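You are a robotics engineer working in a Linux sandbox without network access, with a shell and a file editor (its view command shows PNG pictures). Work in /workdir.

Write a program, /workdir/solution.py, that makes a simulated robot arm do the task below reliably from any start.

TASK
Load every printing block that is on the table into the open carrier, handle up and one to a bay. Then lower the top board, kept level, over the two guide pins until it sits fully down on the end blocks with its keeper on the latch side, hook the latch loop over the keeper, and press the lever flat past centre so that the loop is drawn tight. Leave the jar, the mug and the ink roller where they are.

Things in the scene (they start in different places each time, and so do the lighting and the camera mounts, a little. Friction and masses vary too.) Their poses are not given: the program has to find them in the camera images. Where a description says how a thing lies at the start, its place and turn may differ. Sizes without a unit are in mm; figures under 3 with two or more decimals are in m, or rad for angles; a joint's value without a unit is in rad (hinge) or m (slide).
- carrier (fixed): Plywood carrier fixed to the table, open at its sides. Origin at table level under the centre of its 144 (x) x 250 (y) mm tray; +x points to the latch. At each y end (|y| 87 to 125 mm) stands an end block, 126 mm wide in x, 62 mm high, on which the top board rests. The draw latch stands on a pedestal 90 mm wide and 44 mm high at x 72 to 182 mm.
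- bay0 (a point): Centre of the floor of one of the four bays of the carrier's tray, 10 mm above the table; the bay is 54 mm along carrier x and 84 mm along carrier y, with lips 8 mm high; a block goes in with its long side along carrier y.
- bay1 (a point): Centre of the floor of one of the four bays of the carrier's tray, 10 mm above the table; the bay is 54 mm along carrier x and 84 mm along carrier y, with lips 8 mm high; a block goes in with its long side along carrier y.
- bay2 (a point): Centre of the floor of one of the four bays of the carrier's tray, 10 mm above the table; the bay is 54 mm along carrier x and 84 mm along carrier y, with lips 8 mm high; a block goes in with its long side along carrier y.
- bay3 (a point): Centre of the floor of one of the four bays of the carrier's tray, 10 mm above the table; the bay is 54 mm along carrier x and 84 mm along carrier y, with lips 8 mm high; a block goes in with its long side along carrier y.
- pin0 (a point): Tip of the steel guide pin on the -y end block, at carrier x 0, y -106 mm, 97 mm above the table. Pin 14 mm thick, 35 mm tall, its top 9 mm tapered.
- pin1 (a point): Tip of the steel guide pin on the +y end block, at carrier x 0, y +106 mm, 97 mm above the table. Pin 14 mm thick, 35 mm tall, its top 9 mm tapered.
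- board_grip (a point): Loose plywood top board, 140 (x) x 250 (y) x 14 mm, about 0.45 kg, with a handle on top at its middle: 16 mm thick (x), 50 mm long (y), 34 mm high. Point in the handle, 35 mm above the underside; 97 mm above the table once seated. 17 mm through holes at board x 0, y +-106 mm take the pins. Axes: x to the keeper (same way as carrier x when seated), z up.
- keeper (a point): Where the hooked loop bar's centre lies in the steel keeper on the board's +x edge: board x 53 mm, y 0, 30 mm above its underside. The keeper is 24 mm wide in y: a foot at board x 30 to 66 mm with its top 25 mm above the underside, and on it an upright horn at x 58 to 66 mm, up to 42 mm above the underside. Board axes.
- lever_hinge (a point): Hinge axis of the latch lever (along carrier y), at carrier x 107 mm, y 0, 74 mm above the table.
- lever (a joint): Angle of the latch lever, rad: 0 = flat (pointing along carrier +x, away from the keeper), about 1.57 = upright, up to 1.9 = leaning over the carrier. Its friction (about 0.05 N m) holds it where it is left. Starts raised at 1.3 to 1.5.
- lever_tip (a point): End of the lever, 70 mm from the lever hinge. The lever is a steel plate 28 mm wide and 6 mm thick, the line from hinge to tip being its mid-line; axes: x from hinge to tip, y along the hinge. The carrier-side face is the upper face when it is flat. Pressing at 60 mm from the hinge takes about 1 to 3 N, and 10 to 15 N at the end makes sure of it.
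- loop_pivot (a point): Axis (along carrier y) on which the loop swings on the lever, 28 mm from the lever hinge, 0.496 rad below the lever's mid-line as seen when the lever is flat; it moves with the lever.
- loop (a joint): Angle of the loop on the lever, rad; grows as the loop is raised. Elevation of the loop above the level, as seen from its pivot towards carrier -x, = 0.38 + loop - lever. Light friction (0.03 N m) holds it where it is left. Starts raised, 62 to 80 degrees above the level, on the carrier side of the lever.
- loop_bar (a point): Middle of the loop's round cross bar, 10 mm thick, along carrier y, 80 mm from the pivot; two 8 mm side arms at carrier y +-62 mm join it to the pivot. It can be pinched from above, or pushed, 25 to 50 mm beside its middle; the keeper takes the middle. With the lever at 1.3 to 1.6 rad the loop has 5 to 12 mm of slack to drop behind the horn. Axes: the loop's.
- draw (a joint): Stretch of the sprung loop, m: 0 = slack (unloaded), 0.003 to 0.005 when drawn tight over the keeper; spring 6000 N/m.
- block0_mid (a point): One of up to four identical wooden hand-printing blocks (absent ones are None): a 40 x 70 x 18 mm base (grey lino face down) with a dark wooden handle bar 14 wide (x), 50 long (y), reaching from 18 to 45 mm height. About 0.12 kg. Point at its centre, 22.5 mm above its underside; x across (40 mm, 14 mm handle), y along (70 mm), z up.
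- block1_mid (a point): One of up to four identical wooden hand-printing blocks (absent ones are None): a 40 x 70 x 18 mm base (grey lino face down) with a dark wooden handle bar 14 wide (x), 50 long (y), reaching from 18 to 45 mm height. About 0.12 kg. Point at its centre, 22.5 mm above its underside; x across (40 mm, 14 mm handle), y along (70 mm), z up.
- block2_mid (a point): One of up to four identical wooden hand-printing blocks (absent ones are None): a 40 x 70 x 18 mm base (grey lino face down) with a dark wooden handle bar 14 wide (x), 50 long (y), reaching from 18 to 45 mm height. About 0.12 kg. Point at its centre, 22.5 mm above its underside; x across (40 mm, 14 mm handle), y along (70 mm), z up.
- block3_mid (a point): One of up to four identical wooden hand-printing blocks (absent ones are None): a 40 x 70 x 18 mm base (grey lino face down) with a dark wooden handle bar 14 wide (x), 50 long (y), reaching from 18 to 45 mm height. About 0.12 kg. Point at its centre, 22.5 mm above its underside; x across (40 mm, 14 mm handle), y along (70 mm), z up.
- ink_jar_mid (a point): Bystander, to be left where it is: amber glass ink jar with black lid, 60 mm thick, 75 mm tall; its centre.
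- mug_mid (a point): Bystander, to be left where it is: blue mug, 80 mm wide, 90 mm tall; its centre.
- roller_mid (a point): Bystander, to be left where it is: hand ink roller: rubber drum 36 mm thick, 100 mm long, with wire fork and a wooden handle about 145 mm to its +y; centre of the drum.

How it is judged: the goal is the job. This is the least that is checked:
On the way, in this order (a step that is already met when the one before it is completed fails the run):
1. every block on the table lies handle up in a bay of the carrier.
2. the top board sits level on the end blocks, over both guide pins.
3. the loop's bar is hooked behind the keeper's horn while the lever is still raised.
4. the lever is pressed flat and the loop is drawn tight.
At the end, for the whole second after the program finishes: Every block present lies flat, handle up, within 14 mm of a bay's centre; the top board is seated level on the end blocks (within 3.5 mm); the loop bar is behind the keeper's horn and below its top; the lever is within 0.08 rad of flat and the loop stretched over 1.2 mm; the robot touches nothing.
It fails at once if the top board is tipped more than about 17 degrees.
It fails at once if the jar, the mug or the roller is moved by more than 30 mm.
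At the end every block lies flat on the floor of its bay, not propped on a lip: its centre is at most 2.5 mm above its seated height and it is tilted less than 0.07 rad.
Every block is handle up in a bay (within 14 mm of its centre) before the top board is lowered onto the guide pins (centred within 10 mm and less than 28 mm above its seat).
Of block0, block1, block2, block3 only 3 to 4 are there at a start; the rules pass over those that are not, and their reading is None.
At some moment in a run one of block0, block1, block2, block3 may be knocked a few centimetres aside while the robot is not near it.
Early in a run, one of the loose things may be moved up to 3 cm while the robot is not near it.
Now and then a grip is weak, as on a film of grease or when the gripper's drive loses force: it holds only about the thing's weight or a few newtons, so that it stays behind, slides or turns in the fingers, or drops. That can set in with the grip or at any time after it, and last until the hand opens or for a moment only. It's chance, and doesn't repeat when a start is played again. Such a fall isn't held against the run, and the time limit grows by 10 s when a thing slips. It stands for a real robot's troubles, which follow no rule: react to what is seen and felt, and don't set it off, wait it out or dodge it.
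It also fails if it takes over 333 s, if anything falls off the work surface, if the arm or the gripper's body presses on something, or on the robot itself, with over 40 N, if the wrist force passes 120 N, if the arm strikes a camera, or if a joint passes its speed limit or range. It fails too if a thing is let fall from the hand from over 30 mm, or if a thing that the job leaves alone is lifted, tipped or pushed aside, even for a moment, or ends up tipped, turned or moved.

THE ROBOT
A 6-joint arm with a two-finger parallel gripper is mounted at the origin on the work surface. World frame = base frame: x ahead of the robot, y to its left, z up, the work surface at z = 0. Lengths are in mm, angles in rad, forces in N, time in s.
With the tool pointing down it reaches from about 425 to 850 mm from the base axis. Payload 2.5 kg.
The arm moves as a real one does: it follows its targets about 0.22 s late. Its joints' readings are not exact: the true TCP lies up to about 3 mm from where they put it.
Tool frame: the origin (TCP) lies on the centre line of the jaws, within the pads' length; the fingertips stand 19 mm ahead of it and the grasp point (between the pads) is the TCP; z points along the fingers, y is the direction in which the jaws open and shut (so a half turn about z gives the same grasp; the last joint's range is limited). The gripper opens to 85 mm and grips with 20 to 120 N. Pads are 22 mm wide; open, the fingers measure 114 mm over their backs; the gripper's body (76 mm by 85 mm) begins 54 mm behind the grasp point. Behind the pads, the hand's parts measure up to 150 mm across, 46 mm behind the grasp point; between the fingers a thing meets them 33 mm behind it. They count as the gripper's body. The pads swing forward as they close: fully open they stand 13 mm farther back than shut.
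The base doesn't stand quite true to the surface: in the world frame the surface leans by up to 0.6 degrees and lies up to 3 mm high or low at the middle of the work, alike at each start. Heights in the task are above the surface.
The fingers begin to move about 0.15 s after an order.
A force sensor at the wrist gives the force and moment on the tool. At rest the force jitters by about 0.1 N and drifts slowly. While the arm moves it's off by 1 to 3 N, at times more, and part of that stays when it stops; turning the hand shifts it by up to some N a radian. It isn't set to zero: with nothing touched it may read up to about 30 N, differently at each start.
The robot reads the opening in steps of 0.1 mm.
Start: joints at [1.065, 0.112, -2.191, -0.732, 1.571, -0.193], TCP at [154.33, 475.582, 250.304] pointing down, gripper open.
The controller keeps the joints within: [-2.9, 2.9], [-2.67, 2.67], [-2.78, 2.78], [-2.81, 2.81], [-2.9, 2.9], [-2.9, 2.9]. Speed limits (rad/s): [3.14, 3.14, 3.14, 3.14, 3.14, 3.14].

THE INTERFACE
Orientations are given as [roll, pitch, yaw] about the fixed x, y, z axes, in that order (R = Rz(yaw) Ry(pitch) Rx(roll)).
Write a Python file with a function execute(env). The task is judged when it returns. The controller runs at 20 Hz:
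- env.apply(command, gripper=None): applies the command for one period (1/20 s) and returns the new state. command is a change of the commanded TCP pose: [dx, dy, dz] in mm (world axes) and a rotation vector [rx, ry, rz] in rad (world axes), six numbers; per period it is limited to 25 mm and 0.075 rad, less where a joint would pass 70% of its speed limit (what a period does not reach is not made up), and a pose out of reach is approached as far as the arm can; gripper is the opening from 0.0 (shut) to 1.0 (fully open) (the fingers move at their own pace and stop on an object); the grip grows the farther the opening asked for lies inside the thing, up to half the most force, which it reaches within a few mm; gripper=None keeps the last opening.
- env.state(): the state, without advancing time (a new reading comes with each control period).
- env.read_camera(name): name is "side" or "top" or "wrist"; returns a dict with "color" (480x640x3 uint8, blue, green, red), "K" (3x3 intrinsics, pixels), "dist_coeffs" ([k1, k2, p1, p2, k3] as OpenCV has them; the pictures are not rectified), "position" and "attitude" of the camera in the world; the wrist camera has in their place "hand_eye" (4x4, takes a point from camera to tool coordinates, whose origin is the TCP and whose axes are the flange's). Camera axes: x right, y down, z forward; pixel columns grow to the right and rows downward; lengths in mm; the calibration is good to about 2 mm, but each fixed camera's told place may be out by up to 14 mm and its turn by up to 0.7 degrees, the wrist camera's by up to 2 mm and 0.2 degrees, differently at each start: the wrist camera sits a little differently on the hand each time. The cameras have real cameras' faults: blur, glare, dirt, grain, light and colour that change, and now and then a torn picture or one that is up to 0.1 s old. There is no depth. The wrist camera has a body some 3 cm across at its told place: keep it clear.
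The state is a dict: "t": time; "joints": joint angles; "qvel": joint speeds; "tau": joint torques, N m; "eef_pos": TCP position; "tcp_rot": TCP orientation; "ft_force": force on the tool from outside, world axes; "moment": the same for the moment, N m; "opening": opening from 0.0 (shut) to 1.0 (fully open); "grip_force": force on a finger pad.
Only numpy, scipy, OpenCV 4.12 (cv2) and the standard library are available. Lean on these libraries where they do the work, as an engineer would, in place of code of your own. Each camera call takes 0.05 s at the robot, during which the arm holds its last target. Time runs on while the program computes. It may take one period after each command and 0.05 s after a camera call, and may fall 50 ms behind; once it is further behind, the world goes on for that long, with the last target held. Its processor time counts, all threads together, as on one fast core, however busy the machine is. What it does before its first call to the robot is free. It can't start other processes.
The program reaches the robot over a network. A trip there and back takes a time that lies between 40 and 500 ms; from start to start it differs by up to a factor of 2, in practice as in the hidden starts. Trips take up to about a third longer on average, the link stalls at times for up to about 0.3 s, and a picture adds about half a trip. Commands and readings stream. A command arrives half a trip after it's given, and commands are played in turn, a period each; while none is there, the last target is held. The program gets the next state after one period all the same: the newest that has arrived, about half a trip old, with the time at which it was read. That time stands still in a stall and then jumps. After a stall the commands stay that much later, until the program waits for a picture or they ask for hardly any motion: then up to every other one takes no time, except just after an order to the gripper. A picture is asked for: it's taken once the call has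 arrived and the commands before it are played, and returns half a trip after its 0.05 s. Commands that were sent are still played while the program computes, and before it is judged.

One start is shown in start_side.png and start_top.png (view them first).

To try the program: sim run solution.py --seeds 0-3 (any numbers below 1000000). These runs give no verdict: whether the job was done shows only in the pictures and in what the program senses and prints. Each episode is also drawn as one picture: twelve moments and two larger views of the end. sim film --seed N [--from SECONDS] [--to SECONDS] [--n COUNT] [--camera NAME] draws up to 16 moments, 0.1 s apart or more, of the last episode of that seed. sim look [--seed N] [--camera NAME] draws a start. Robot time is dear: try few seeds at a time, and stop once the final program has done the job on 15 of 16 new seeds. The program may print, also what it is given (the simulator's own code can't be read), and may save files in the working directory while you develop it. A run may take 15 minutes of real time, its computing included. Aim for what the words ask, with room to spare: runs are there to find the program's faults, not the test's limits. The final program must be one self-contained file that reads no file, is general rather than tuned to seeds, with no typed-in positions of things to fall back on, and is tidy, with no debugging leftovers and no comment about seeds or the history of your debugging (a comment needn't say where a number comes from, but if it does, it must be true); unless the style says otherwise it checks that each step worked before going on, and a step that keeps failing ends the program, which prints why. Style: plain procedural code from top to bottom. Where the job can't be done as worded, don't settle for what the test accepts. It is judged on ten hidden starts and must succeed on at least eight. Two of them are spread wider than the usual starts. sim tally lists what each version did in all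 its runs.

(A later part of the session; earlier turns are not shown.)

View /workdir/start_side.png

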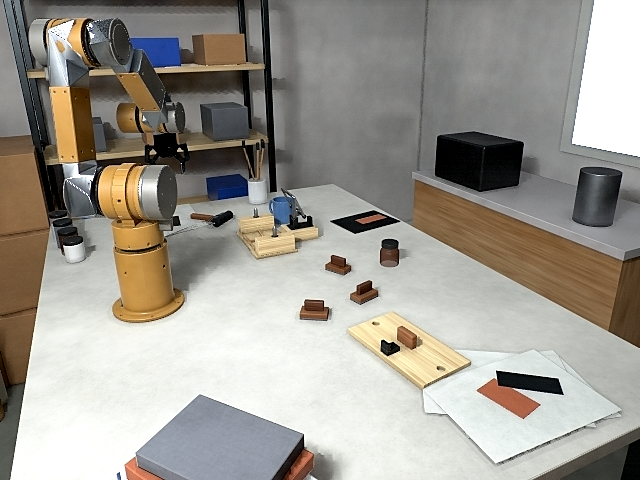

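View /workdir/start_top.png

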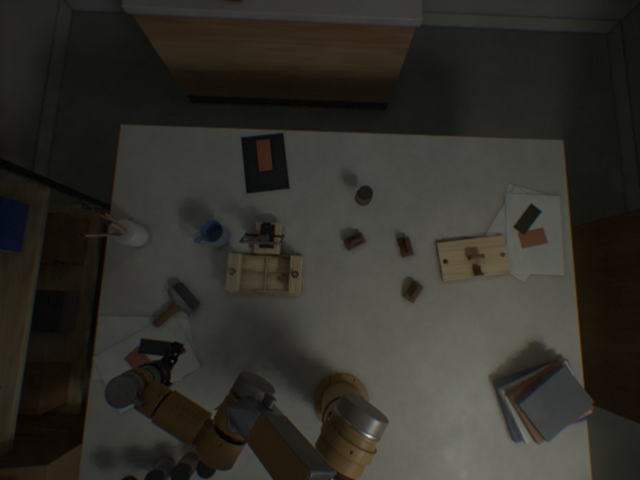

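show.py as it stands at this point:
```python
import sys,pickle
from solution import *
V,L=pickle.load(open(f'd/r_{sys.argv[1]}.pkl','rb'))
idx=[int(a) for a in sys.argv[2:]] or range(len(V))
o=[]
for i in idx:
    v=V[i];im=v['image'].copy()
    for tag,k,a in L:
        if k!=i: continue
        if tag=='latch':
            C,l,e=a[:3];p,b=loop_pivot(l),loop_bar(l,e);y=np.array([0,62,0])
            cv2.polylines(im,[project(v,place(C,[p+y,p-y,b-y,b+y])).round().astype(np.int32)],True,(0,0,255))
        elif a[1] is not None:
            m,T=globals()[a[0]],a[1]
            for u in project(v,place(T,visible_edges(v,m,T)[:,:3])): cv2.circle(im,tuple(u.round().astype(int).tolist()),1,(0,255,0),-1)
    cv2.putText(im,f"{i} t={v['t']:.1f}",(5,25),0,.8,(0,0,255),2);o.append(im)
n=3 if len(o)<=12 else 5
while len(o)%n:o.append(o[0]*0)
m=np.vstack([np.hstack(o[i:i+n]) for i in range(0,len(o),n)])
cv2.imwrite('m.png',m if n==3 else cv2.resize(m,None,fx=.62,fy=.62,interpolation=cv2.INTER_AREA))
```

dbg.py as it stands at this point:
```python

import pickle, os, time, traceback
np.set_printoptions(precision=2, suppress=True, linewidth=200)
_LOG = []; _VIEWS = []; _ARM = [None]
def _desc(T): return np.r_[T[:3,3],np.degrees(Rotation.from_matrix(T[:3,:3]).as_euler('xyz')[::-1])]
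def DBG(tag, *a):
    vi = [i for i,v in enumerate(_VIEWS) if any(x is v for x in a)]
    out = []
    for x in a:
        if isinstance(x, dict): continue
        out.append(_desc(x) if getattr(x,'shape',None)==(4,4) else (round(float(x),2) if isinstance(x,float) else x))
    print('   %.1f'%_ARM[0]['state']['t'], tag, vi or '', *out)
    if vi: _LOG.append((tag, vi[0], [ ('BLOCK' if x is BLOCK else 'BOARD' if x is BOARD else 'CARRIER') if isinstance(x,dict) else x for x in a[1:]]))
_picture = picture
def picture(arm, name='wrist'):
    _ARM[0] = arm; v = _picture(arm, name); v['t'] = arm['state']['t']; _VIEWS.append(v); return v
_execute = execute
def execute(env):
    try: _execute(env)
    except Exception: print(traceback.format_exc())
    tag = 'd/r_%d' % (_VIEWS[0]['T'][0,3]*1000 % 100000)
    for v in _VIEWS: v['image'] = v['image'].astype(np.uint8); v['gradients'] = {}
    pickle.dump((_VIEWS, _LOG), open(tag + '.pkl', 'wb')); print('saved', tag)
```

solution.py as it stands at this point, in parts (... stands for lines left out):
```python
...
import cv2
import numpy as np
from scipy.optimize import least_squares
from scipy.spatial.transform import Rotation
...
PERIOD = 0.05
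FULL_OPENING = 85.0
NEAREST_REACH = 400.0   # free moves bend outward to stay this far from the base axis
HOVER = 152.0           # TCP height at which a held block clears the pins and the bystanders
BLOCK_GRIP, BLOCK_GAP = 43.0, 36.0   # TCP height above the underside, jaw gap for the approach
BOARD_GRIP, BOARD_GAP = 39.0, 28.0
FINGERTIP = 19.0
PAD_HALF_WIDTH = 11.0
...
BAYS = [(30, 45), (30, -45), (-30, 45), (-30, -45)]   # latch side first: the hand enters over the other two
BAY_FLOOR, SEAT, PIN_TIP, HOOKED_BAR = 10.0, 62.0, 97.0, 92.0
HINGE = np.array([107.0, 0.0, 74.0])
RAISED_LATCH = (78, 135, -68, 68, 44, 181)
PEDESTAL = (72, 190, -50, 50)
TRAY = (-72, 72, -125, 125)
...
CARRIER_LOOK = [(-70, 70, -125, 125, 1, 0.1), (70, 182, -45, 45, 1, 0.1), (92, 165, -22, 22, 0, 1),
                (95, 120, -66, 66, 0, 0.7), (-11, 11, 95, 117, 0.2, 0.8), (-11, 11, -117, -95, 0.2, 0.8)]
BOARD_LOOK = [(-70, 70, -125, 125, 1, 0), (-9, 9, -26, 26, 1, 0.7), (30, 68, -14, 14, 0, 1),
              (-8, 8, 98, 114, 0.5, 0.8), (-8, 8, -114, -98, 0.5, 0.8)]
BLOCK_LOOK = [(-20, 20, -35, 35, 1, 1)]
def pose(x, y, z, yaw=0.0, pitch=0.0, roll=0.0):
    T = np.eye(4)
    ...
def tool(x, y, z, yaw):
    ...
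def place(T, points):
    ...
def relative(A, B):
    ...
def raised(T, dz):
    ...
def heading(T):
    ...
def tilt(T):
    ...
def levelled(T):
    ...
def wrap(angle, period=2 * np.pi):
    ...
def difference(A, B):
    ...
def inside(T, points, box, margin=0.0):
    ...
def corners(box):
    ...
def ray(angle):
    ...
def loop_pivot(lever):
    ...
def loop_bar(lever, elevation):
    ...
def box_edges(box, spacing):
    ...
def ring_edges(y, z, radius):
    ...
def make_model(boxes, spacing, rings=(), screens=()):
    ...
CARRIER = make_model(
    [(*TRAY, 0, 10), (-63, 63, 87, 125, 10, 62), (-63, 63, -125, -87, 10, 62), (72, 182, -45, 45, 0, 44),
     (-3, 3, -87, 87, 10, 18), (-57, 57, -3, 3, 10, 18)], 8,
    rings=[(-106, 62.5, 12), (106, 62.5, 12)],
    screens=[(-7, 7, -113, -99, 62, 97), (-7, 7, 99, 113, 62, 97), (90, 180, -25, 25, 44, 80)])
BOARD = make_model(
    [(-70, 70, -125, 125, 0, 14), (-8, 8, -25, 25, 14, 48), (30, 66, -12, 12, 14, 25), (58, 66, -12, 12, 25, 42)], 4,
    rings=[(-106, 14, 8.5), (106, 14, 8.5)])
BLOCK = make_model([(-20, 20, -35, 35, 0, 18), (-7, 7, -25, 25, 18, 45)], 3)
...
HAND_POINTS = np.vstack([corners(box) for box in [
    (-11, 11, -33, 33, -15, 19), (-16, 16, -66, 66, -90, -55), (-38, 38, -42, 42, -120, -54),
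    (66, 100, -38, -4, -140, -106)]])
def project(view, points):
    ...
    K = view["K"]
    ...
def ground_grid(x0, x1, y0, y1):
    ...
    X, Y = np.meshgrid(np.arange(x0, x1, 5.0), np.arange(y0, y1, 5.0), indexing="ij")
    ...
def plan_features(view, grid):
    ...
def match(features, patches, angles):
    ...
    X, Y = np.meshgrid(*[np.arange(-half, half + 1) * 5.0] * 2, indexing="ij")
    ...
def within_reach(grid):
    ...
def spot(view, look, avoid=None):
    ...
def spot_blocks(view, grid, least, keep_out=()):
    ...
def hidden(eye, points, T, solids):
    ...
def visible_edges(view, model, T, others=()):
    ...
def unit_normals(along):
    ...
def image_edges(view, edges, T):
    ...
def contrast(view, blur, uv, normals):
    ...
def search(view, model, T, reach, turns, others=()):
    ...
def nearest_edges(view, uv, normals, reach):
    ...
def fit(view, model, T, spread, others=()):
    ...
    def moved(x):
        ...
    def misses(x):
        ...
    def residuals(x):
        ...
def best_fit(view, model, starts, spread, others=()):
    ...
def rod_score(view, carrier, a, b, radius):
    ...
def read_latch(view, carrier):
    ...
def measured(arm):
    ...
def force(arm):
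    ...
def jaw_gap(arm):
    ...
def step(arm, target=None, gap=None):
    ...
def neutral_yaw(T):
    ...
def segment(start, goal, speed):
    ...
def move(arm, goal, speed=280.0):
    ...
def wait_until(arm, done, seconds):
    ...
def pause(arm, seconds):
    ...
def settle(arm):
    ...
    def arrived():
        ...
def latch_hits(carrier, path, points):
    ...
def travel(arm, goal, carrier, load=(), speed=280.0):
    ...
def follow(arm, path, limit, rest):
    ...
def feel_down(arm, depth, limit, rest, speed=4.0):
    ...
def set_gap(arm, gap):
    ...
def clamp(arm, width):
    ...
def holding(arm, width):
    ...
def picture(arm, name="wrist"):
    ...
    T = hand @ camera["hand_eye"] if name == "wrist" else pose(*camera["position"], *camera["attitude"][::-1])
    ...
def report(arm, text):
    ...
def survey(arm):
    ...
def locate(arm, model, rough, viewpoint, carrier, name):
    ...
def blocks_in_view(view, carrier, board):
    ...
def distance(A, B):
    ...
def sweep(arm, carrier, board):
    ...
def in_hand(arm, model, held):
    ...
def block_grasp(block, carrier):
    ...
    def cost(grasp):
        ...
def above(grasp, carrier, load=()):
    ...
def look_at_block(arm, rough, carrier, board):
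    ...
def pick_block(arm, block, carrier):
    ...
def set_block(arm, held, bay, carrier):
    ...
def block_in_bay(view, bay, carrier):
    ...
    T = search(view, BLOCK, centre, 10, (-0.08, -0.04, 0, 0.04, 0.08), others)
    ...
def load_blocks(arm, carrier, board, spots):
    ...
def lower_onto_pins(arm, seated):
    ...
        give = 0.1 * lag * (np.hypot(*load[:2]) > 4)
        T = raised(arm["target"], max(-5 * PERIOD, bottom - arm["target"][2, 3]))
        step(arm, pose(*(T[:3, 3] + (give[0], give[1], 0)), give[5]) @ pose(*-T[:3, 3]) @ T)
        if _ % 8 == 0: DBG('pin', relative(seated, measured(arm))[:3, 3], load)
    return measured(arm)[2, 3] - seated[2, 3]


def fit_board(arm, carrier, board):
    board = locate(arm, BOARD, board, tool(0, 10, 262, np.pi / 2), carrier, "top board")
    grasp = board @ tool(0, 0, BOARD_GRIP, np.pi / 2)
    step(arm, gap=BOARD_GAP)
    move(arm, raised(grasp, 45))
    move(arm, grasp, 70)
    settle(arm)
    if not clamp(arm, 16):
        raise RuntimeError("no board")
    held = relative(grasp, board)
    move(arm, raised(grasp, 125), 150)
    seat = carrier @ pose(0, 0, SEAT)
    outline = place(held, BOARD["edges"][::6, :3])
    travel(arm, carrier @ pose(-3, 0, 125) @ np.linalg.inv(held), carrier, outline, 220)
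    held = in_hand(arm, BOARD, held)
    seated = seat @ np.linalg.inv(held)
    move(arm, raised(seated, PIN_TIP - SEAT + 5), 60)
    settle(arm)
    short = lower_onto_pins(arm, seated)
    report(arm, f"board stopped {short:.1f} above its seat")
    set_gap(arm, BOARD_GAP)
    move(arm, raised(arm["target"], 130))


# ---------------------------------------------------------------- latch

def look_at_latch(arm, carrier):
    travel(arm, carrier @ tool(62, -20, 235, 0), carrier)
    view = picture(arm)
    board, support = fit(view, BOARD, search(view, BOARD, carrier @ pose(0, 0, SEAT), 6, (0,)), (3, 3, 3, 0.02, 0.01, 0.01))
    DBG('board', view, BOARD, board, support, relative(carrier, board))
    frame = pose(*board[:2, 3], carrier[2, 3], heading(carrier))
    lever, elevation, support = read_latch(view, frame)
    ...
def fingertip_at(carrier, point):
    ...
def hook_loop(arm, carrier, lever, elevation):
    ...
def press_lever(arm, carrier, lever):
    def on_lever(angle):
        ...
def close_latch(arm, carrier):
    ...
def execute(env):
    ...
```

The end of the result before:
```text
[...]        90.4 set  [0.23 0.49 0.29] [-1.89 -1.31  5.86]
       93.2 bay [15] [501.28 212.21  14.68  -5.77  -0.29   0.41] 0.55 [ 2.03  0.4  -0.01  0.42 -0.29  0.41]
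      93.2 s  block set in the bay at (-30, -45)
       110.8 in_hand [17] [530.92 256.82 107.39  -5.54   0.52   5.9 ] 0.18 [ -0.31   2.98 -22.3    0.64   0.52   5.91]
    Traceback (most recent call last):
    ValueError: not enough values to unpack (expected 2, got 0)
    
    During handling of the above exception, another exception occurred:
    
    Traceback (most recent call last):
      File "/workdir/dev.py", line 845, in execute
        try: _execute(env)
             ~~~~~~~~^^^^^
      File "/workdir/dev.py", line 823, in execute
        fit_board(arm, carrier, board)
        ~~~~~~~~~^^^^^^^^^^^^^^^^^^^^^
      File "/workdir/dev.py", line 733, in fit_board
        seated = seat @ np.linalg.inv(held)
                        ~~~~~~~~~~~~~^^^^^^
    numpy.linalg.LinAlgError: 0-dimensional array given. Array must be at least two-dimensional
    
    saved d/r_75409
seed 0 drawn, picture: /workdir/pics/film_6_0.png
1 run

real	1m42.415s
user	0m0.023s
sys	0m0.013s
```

```bash
cd /workdir; python3 show.py 75409 3 4 5 6 7 8 9 11 12 15 16 17
```

View /workdir/m.png

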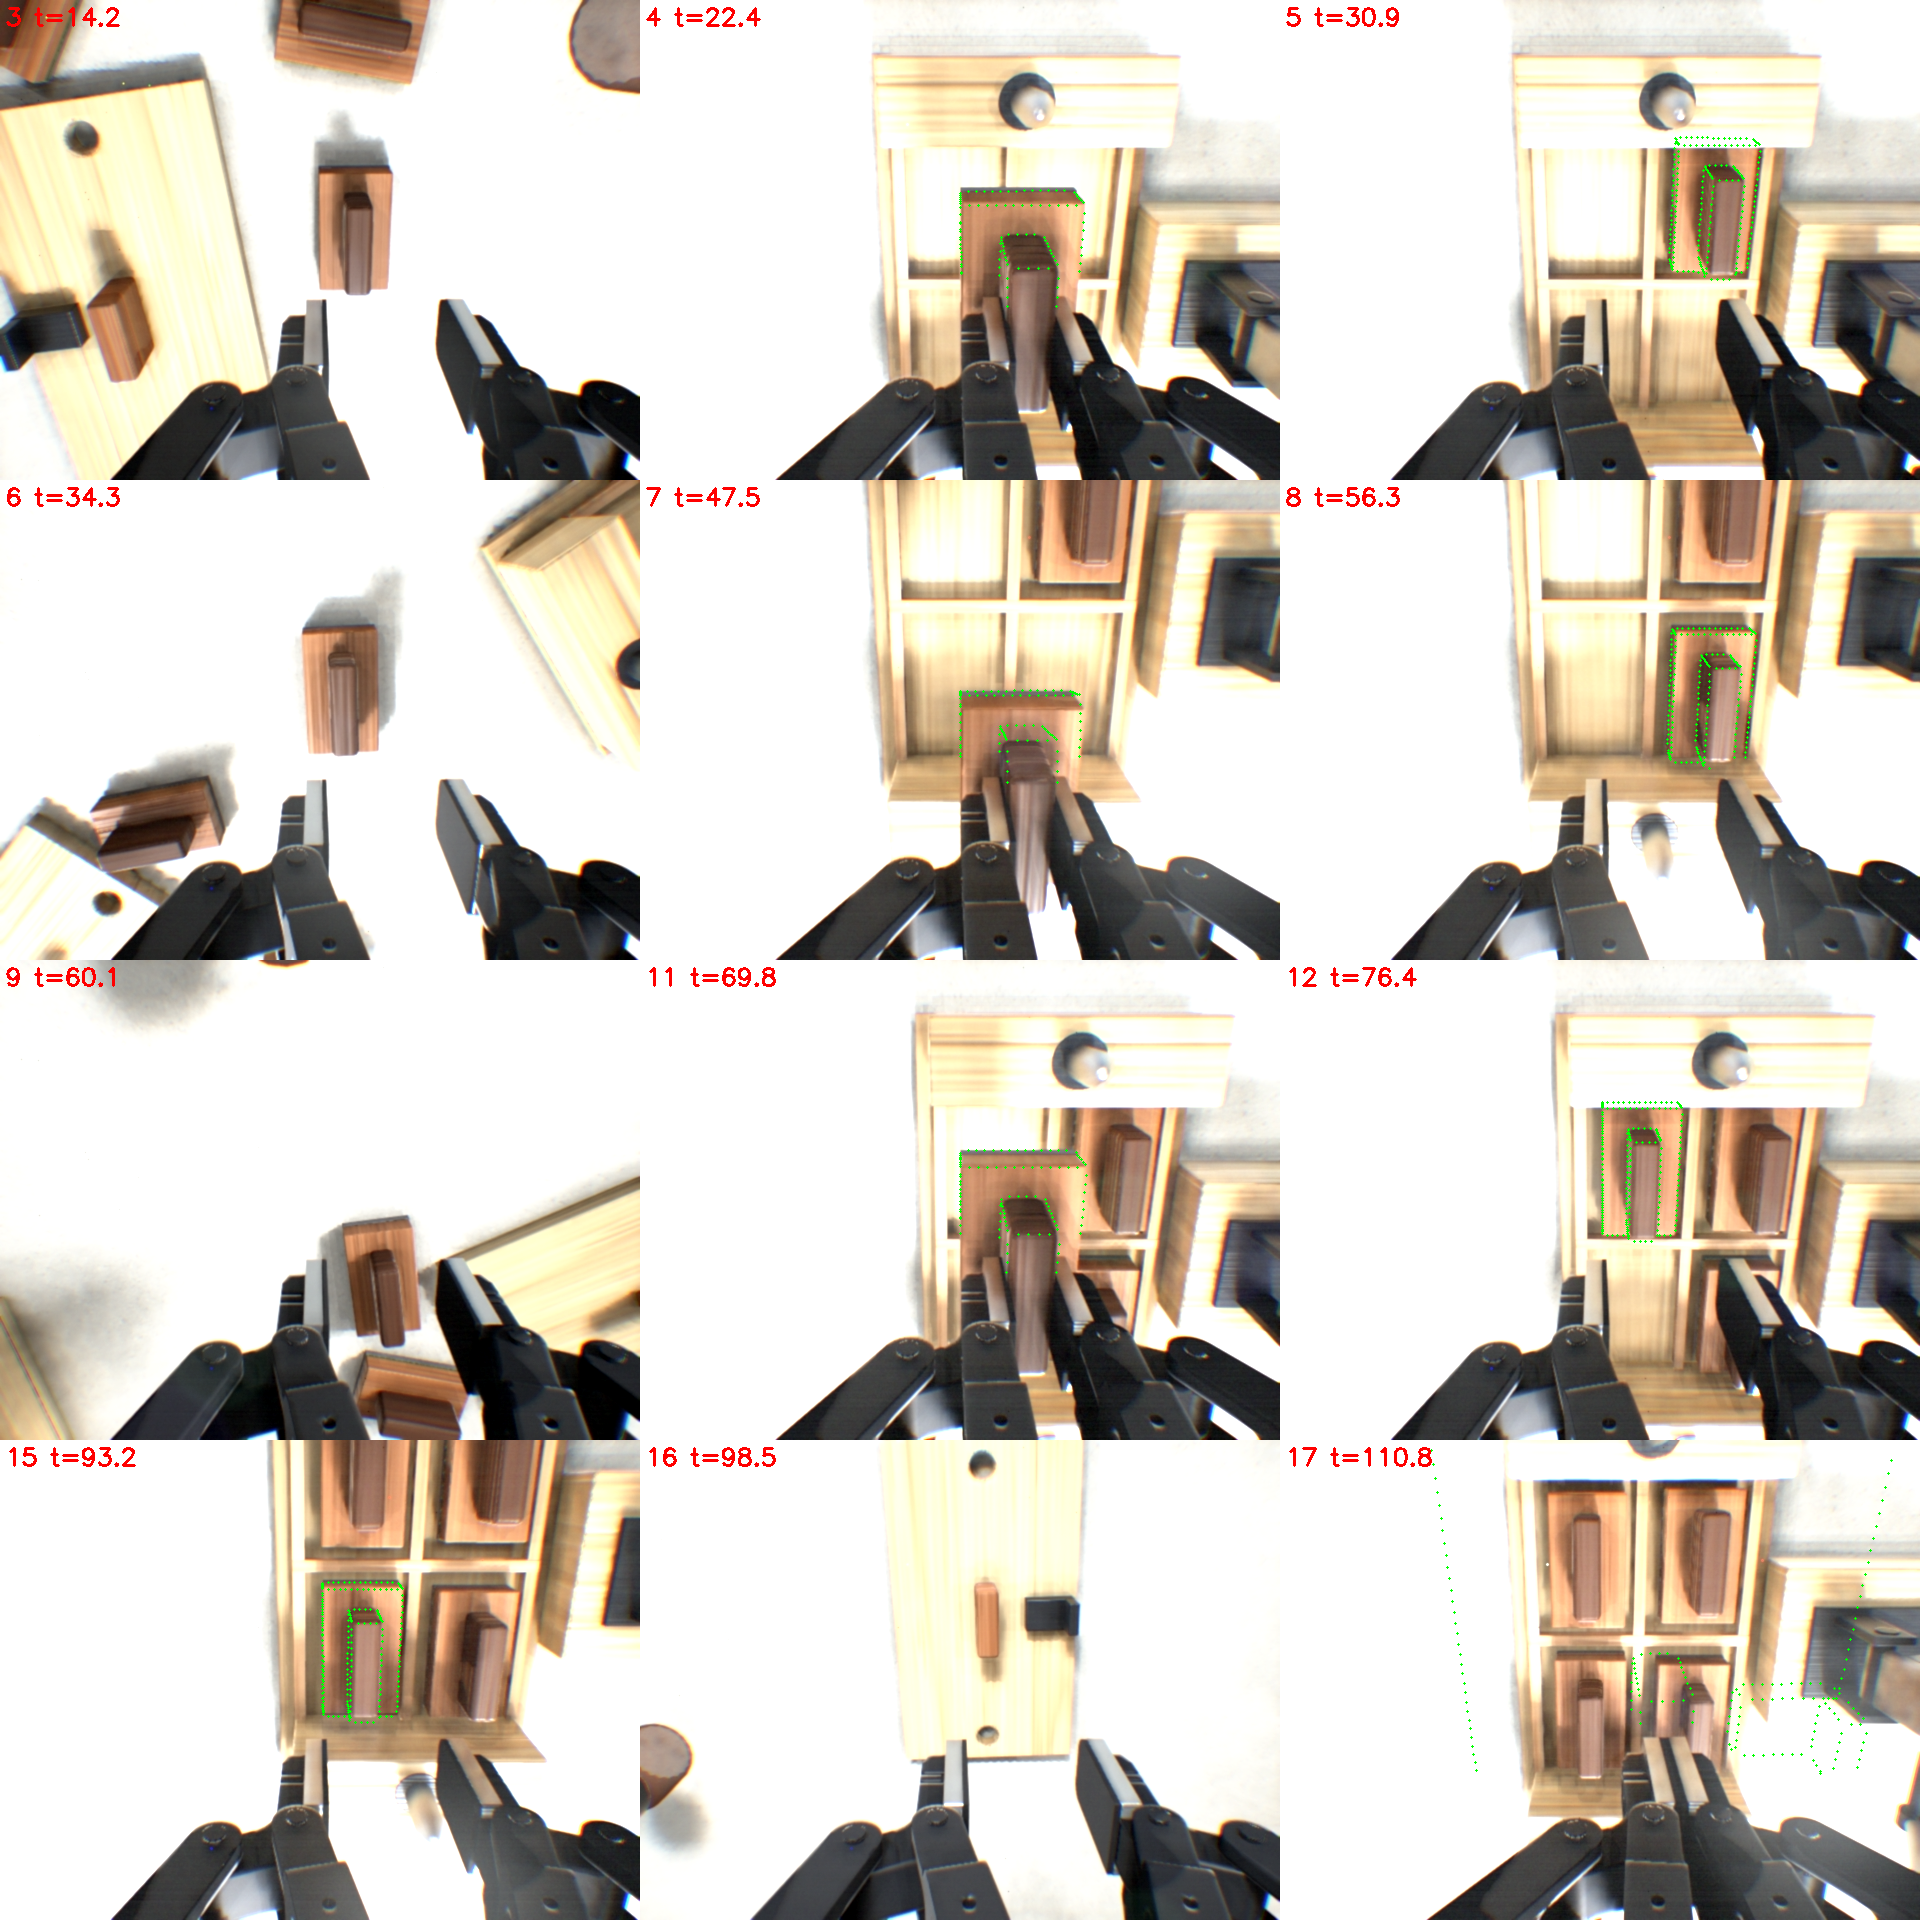

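```bash
cd /workdir; sim film --seed 0 --from 101 --to 109 --n 16 --camera wrist;  sim film --seed 0 --from 101 --to 110 --n 12 --camera side
```

```text
picture: /workdir/pics/part_0_0.png
picture: /workdir/pics/part_1_0.png
```

View /workdir/pics/part_0_0.png

View /workdir/pics/part_1_0.png

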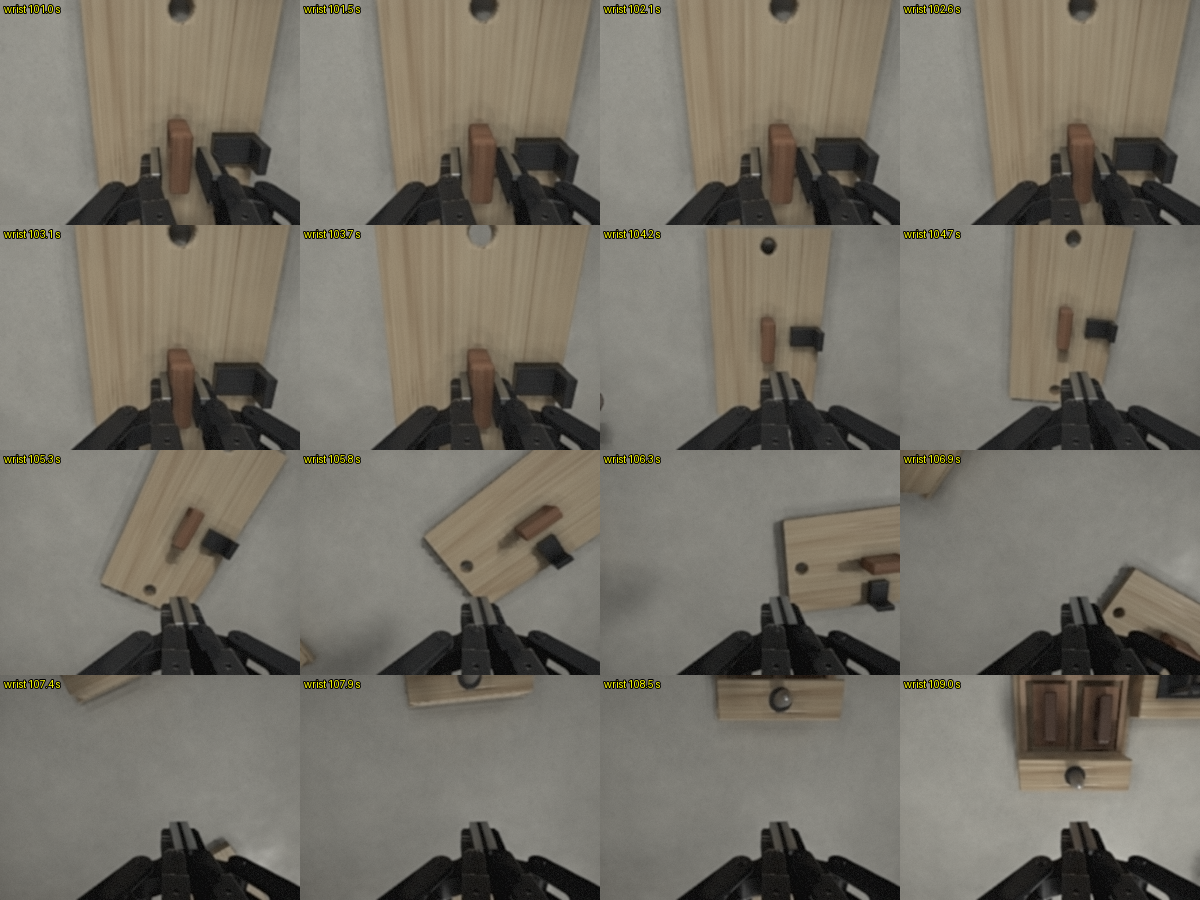

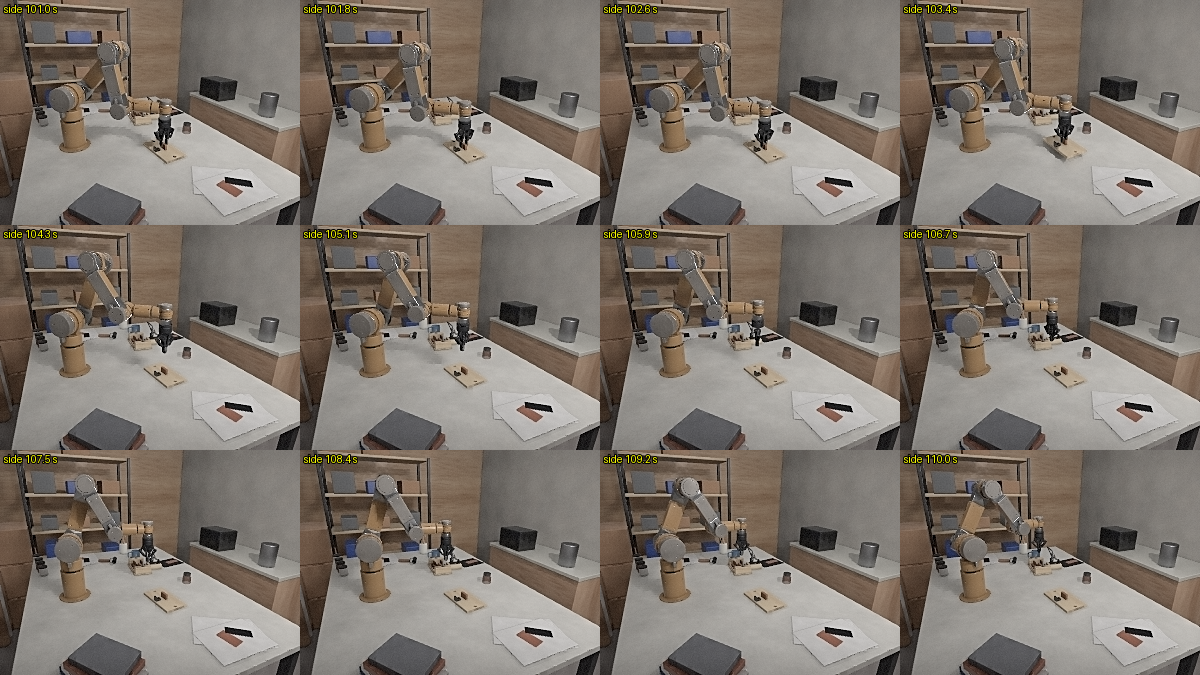

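```bash
cd /workdir; python3 - <<'E'
s=open('solution.py').read()
a=s.index("def fit_board(");b=s.index("# ---------------------------------------------------------------- latch")
s=s[:a]+'''def fit_board(arm, carrier, board):
  for _ in range(3):
    board = locate(arm, BOARD, board, tool(0, 10, 262, np.pi / 2), carrier, "top board")
    grasp = board @ tool(0, 0, BOARD_GRIP, np.pi / 2)
    step(arm, gap=BOARD_GAP)
    move(arm, raised(grasp, 45))
    move(arm, grasp, 70)
    settle(arm)
    if not clamp(arm, 16):
        raise RuntimeError("no board")
    held = relative(grasp, board)
    move(arm, raised(grasp, 120), 150)
    seat = carrier @ pose(0, 0, SEAT)
    outline = place(held, BOARD["edges"][::6, :3])
    travel(arm, carrier @ pose(0, 0, 120) @ np.linalg.inv(held), carrier, outline, 220)
    if not holding(arm, 16): continue
    held = in_hand(arm, BOARD, held)
    seated = seat @ np.linalg.inv(held)
    move(arm, raised(seated, PIN_TIP - SEAT + 5), 60)
    settle(arm)
    short = lower_onto_pins(arm, seated)
    report(arm, f"board stopped {short:.1f} above its seat")
    set_gap(arm, BOARD_GAP)
    move(arm, raised(arm["target"], 130))
    return


'''+s[b:]
open('solution.py','w').write(s)
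s=open('dbg.py').read()
s=s.replace("_execute = execute","""_S=[]; _step=step
def step(arm, target=None, gap=None):
    _step(arm,target,gap); _S.append((arm['state'],arm['target'],gap))
_execute = execute""").replace("print('saved', tag)","pickle.dump(_S,open(tag+'.s','wb')); print('saved', tag)")
open('dbg.py','w').write(s)
E
cat solution.py dbg.py > dev.py; time sim run dev.py --seeds 6,22
```

```text
seed 6: ran (179.52 s, 3.81 s of it while the program computed)
  peaks (forces smoothed over 0.04 s; joint_speed as a share of its limit): {'wrist_N': 44.06, 'joint_speed': 0.32}
  printed:
       9.3 carrier  [495.96 279.39   6.  ] -0.05
       23.7 in_hand [4] [490.42 325.12 107.68 177.6    1.26  -0.72] 0.56 [-0.27 -0.42 -1.32  0.36  1.26 -0.72]
       27.8 set  [0.4  0.77 2.03] [-2.98 -0.7   6.74]
       32.4 bay [5] [531.63 323.42  14.3   -2.3   -0.78   1.71] 0.51 [ 3.51  0.69 -1.7   0.45 -0.78  1.71]
      32.4 s  block set in the bay at (30, 45)
       46.0 in_hand [7] [485.99 234.47 107.84 177.22   0.74   0.39] 0.47 [-0.25  0.33 -1.13 -0.02  0.75  0.39]
       50.2 set  [0.28 0.79 1.81] [-2.71 -0.2   7.06]
       54.6 bay [8] [526.88 238.41  15.19  -2.24  -1.11   2.05] 0.49 [ 2.85  5.56 -0.82  0.51 -1.11  2.05]
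      54.6 s  block set in the bay at (30, -45)
      65.9 s  a block did not reach its bay
       90.6 in_hand [15] [468.27 323.62 108.2  177.55   0.34  -0.35] 0.52 [-0.23  2.15 -0.8   0.31  0.33 -0.35]
       94.1 set  [0.35 0.6  0.19] [-1.6   0.35  7.24]
       97.3 bay [16] [470.69 324.08  14.66  -2.31  -0.44  -0.1 ] 0.61 [ 2.61 -1.57 -1.34  0.45 -0.44 -0.1 ]
      97.3 s  block set in the bay at (-30, 45)
       109.4 in_hand [18] [463.29 234.74 109.3  177.3    1.16  -0.69] 0.5 [ 0.47  1.16  0.3   0.06  1.16 -0.69]
       112.7 set  [ 0.27  0.67 -0.11] [-2.29 -1.25  7.2 ]
       115.7 bay [19] [466.97 236.45  15.6   -2.49  -0.52   1.02] 0.58 [ 3.11  0.72 -0.4   0.26 -0.52  1.02]
     115.7 s  block set in the bay at (-30, -45)
       135.1 in_hand [21] [496.06 277.75 125.64  -2.65  -1.31  -0.11] 0.6 [ 0.19 -1.64 -0.37  0.1  -1.31 -0.11]
       136.6 pin  [  0.1   -0.91 -40.11] [0. 0. 0.]
       137.0 pin  [  0.08  -0.91 -40.01] [ 0.03 -0.03  0.02]
       137.4 pin  [  0.22  -0.52 -38.78] [-0.08 -0.36  0.23]
       137.8 pin  [  0.13  -0.71 -36.54] [-0.15  0.11  0.08]
       138.2 pin  [  0.08  -0.78 -34.5 ] [ 0.67 -0.09  0.05]
       138.6 pin  [  0.06  -0.75 -32.45] [-0.04 -0.23  0.52]
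       139.0 pin  [  0.06  -0.71 -30.68] [0.04 0.07 0.18]
       139.4 pin  [  0.06  -0.67 -28.77] [0.26 0.29 0.12]
       139.8 pin  [  0.05  -0.62 -26.69] [0.56 0.03 0.32]
       140.2 pin  [  0.04  -0.57 -24.56] [0.79 0.17 0.47]
       140.6 pin  [  0.04  -0.53 -22.56] [ 0.16  0.07 -0.12]
       141.0 pin  [  0.04  -0.48 -20.56] [ 0.28 -0.3  -0.07]
       141.4 pin  [  0.04  -0.44 -18.61] [-0.08 -0.29  0.42]
       141.8 pin  [  0.03  -0.39 -16.61] [0.25 0.16 0.25]
       142.2 pin  [  0.03  -0.34 -14.53] [0.52 0.28 0.46]
       142.6 pin  [  0.02  -0.3  -12.57] [0.08 0.28 0.39]
       143.0 pin  [  0.02  -0.26 -10.61] [0.34 0.1  0.29]
       143.4 pin  [ 0.01 -0.21 -8.61] [0.43 0.02 0.1 ]
       143.8 pin  [ 0.01 -0.17 -6.57] [0.13 0.14 0.19]
       144.2 pin  [ 0.01 -0.12 -4.62] [-0.15  0.34  0.09]
       144.6 pin  [ 0.   -0.07 -2.53] [0.23 0.01 0.04]
       145.0 pin  [ 0.12  0.21 -0.97] [-0.76  0.4   2.22]
     145.4 s  board stopped 0.4 above its seat
       150.6 board [22] [495.68 280.85  66.46  -2.85   0.12   0.71] 0.51 [-0.35  1.44 60.46 -0.1   0.12  0.71]
       150.6 latch [22] [495.68 280.85   6.    -2.75   0.     0.  ] 1.56 1.15 0.71
       161.6 hook  False True [ 40.79 -34.96  89.94] [-3.62 -1.59  5.86]
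       164.3 board [23] [495.75 281.04  66.61  -2.83   0.07   0.65] 0.53 [-0.29  1.64 60.61 -0.08  0.07  0.65]
       164.3 latch [23] [495.75 281.04   6.    -2.75   0.     0.  ] 1.46 -0.03 0.71
       174.6 press  False True [153.6    0.21  71.95] [-8.85 -3.03  9.79]
       177.8 board [24] [495.91 281.03  66.7   -2.82   0.22   0.57] 0.52 [-0.13  1.63 60.69 -0.06  0.22  0.57]
       177.8 latch [24] [495.91 281.03   6.    -2.75   0.     0.  ] 0.98 -0.0 0.58
    saved d/r_85788
seed 22: ran (142.47 s, 3.11 s of it while the program computed)
  peaks (forces smoothed over 0.04 s; joint_speed as a share of its limit): {'wrist_N': 52.06, 'joint_speed': 0.33}
  printed:
       8.7 carrier  [386.77 275.06   4.3 ] 0.16
       22.8 in_hand [4] [ 371.61  317.88  107.51 -170.62    0.29   -0.29] 0.62 [ 0.04  0.3  -1.49  0.08  0.29 -0.29]
       26.7 set  [0.24 0.64 1.83] [-2.33 -1.35  6.58]
       30.4 bay [5] [411.92 325.4   14.97   9.53  -1.87   0.05] 0.52 [ 2.95  0.62  0.67  0.23 -1.87  0.05]
      30.4 s  block set in the bay at (30, 45)
       42.6 in_hand [7] [ 385.68  229.77  107.88 -171.02    0.43   -0.27] 0.63 [ 0.38 -0.46 -1.11 -0.31  0.43 -0.26]
       46.8 set  [0.13 0.54 2.48] [-1.8  -1.44  6.06]
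       50.7 bay [8] [424.25 236.9   16.83   9.16  -0.2    0.45] 0.57 [ 0.83  1.28  2.53 -0.14 -0.2   0.45]
      50.7 s  block set in the bay at (30, -45)
       64.4 in_hand [10] [ 349.56  314.96  109.15 -170.64    0.21   -0.39] 0.64 [ 0.29 -0.44  0.15  0.06  0.21 -0.4 ]
       67.7 set  [0.25 0.58 0.08] [-2.7  -1.97  8.  ]
       70.7 bay [11] [352.56 315.62  15.23   9.61  -2.11  -0.58] 0.67 [ 2.79  0.55  0.92  0.32 -2.11 -0.58]
      70.7 s  block set in the bay at (-30, 45)
       99.4 in_hand [17] [387.39 272.51 122.17   9.57  -0.81  -0.28] 0.61 [ 0.21 -2.59 -2.13  0.28 -0.81 -0.27]
       100.7 pin  [  0.2   -0.51 -40.17] [0. 0. 0.]
       101.1 pin  [  0.23  -0.46 -39.99] [ 0.   -0.09 -0.14]
       101.5 pin  [  0.34   0.03 -38.69] [ 0.23  0.03 -0.25]
       101.9 pin  [  0.2   -0.45 -36.27] [-0.8  -0.18 -0.27]
       102.3 pin  [  0.18  -0.48 -34.41] [-0.5   0.01 -0.52]
       102.7 pin  [  0.17  -0.45 -32.48] [-0.39 -0.37 -0.23]
       103.1 pin  [  0.15  -0.43 -30.31] [-0.49  0.05 -0.12]
       103.5 pin  [  0.14  -0.4  -28.31] [-0.57 -0.13 -0.22]
       103.9 pin  [  0.14  -0.37 -26.31] [-0.33  0.01  0.1 ]
       104.3 pin  [  0.13  -0.35 -24.35] [-0.38 -0.07 -0.47]
       104.7 pin  [  0.12  -0.31 -22.35] [-0.45  0.21 -0.04]
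       105.1 pin  [  0.11  -0.29 -20.41] [-0.96 -0.03 -0.01]
       105.5 pin  [  0.1   -0.26 -18.35] [-0.28 -0.31 -0.18]
       105.9 pin  [  0.09  -0.23 -16.48] [-0.62 -0.58  0.41]
       106.3 pin  [  0.08  -0.2  -14.36] [-0.63 -0.1   0.12]
       106.7 pin  [  0.07  -0.17 -12.36] [-0.44 -0.18 -0.18]
       107.1 pin  [  0.11  -0.16 -10.36] [-0.64 -0.06  0.19]
       107.5 pin  [ 0.1  -0.13 -8.57] [-0.55 -0.14 -0.48]
       107.9 pin  [ 0.09 -0.1  -6.36] [-0.8  -0.33 -0.01]
       108.3 pin  [ 0.08 -0.08 -4.4 ] [-0.23 -0.31 -0.2 ]
       108.7 pin  [ 0.07 -0.05 -2.4 ] [-0.18 -0.12 -0.22]
       109.1 pin  [-0.02  0.31 -0.83] [-1.   -0.47  1.91]
     109.4 s  board stopped 0.1 above its seat
       114.4 board [18] [386.05 276.79  65.07   9.23  -0.12   0.5 ] 0.61 [-0.43  1.82 60.76 -0.07 -0.12  0.5 ]
       114.4 latch [18] [386.05 276.79   4.3    9.3    0.     0.  ] 1.4 1.3 0.8
       125.4 hook  False True [ 44.55 -35.01  91.84] [-4.13 -2.45  6.72]
       128.1 board [19] [386.07 276.87  65.15   9.19  -0.16   0.45] 0.58 [-0.39  1.9  60.85 -0.11 -0.16  0.45]
       128.1 latch [19] [386.07 276.87   4.3    9.3    0.     0.  ] 1.32 -0.05 0.81
       137.6 press  False True [153.5    0.12  73.96] [-9.1  -4.35 10.73]
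       140.8 board [20] [386.21 276.92  65.32   9.2   -0.11   0.44] 0.55 [-0.25  1.92 61.02 -0.1  -0.11  0.44]
       140.8 latch [20] [386.21 276.92   4.3    9.3    0.     0.  ] 1.0 -0.0 0.73
    saved d/r_51302
seed 6 drawn, picture: /workdir/pics/film_8_6.png
seed 22 drawn, picture: /workdir/pics/film_8_22.png
2 run

real	2m4.350s
user	0m0.027s
sys	0m0.004s
```

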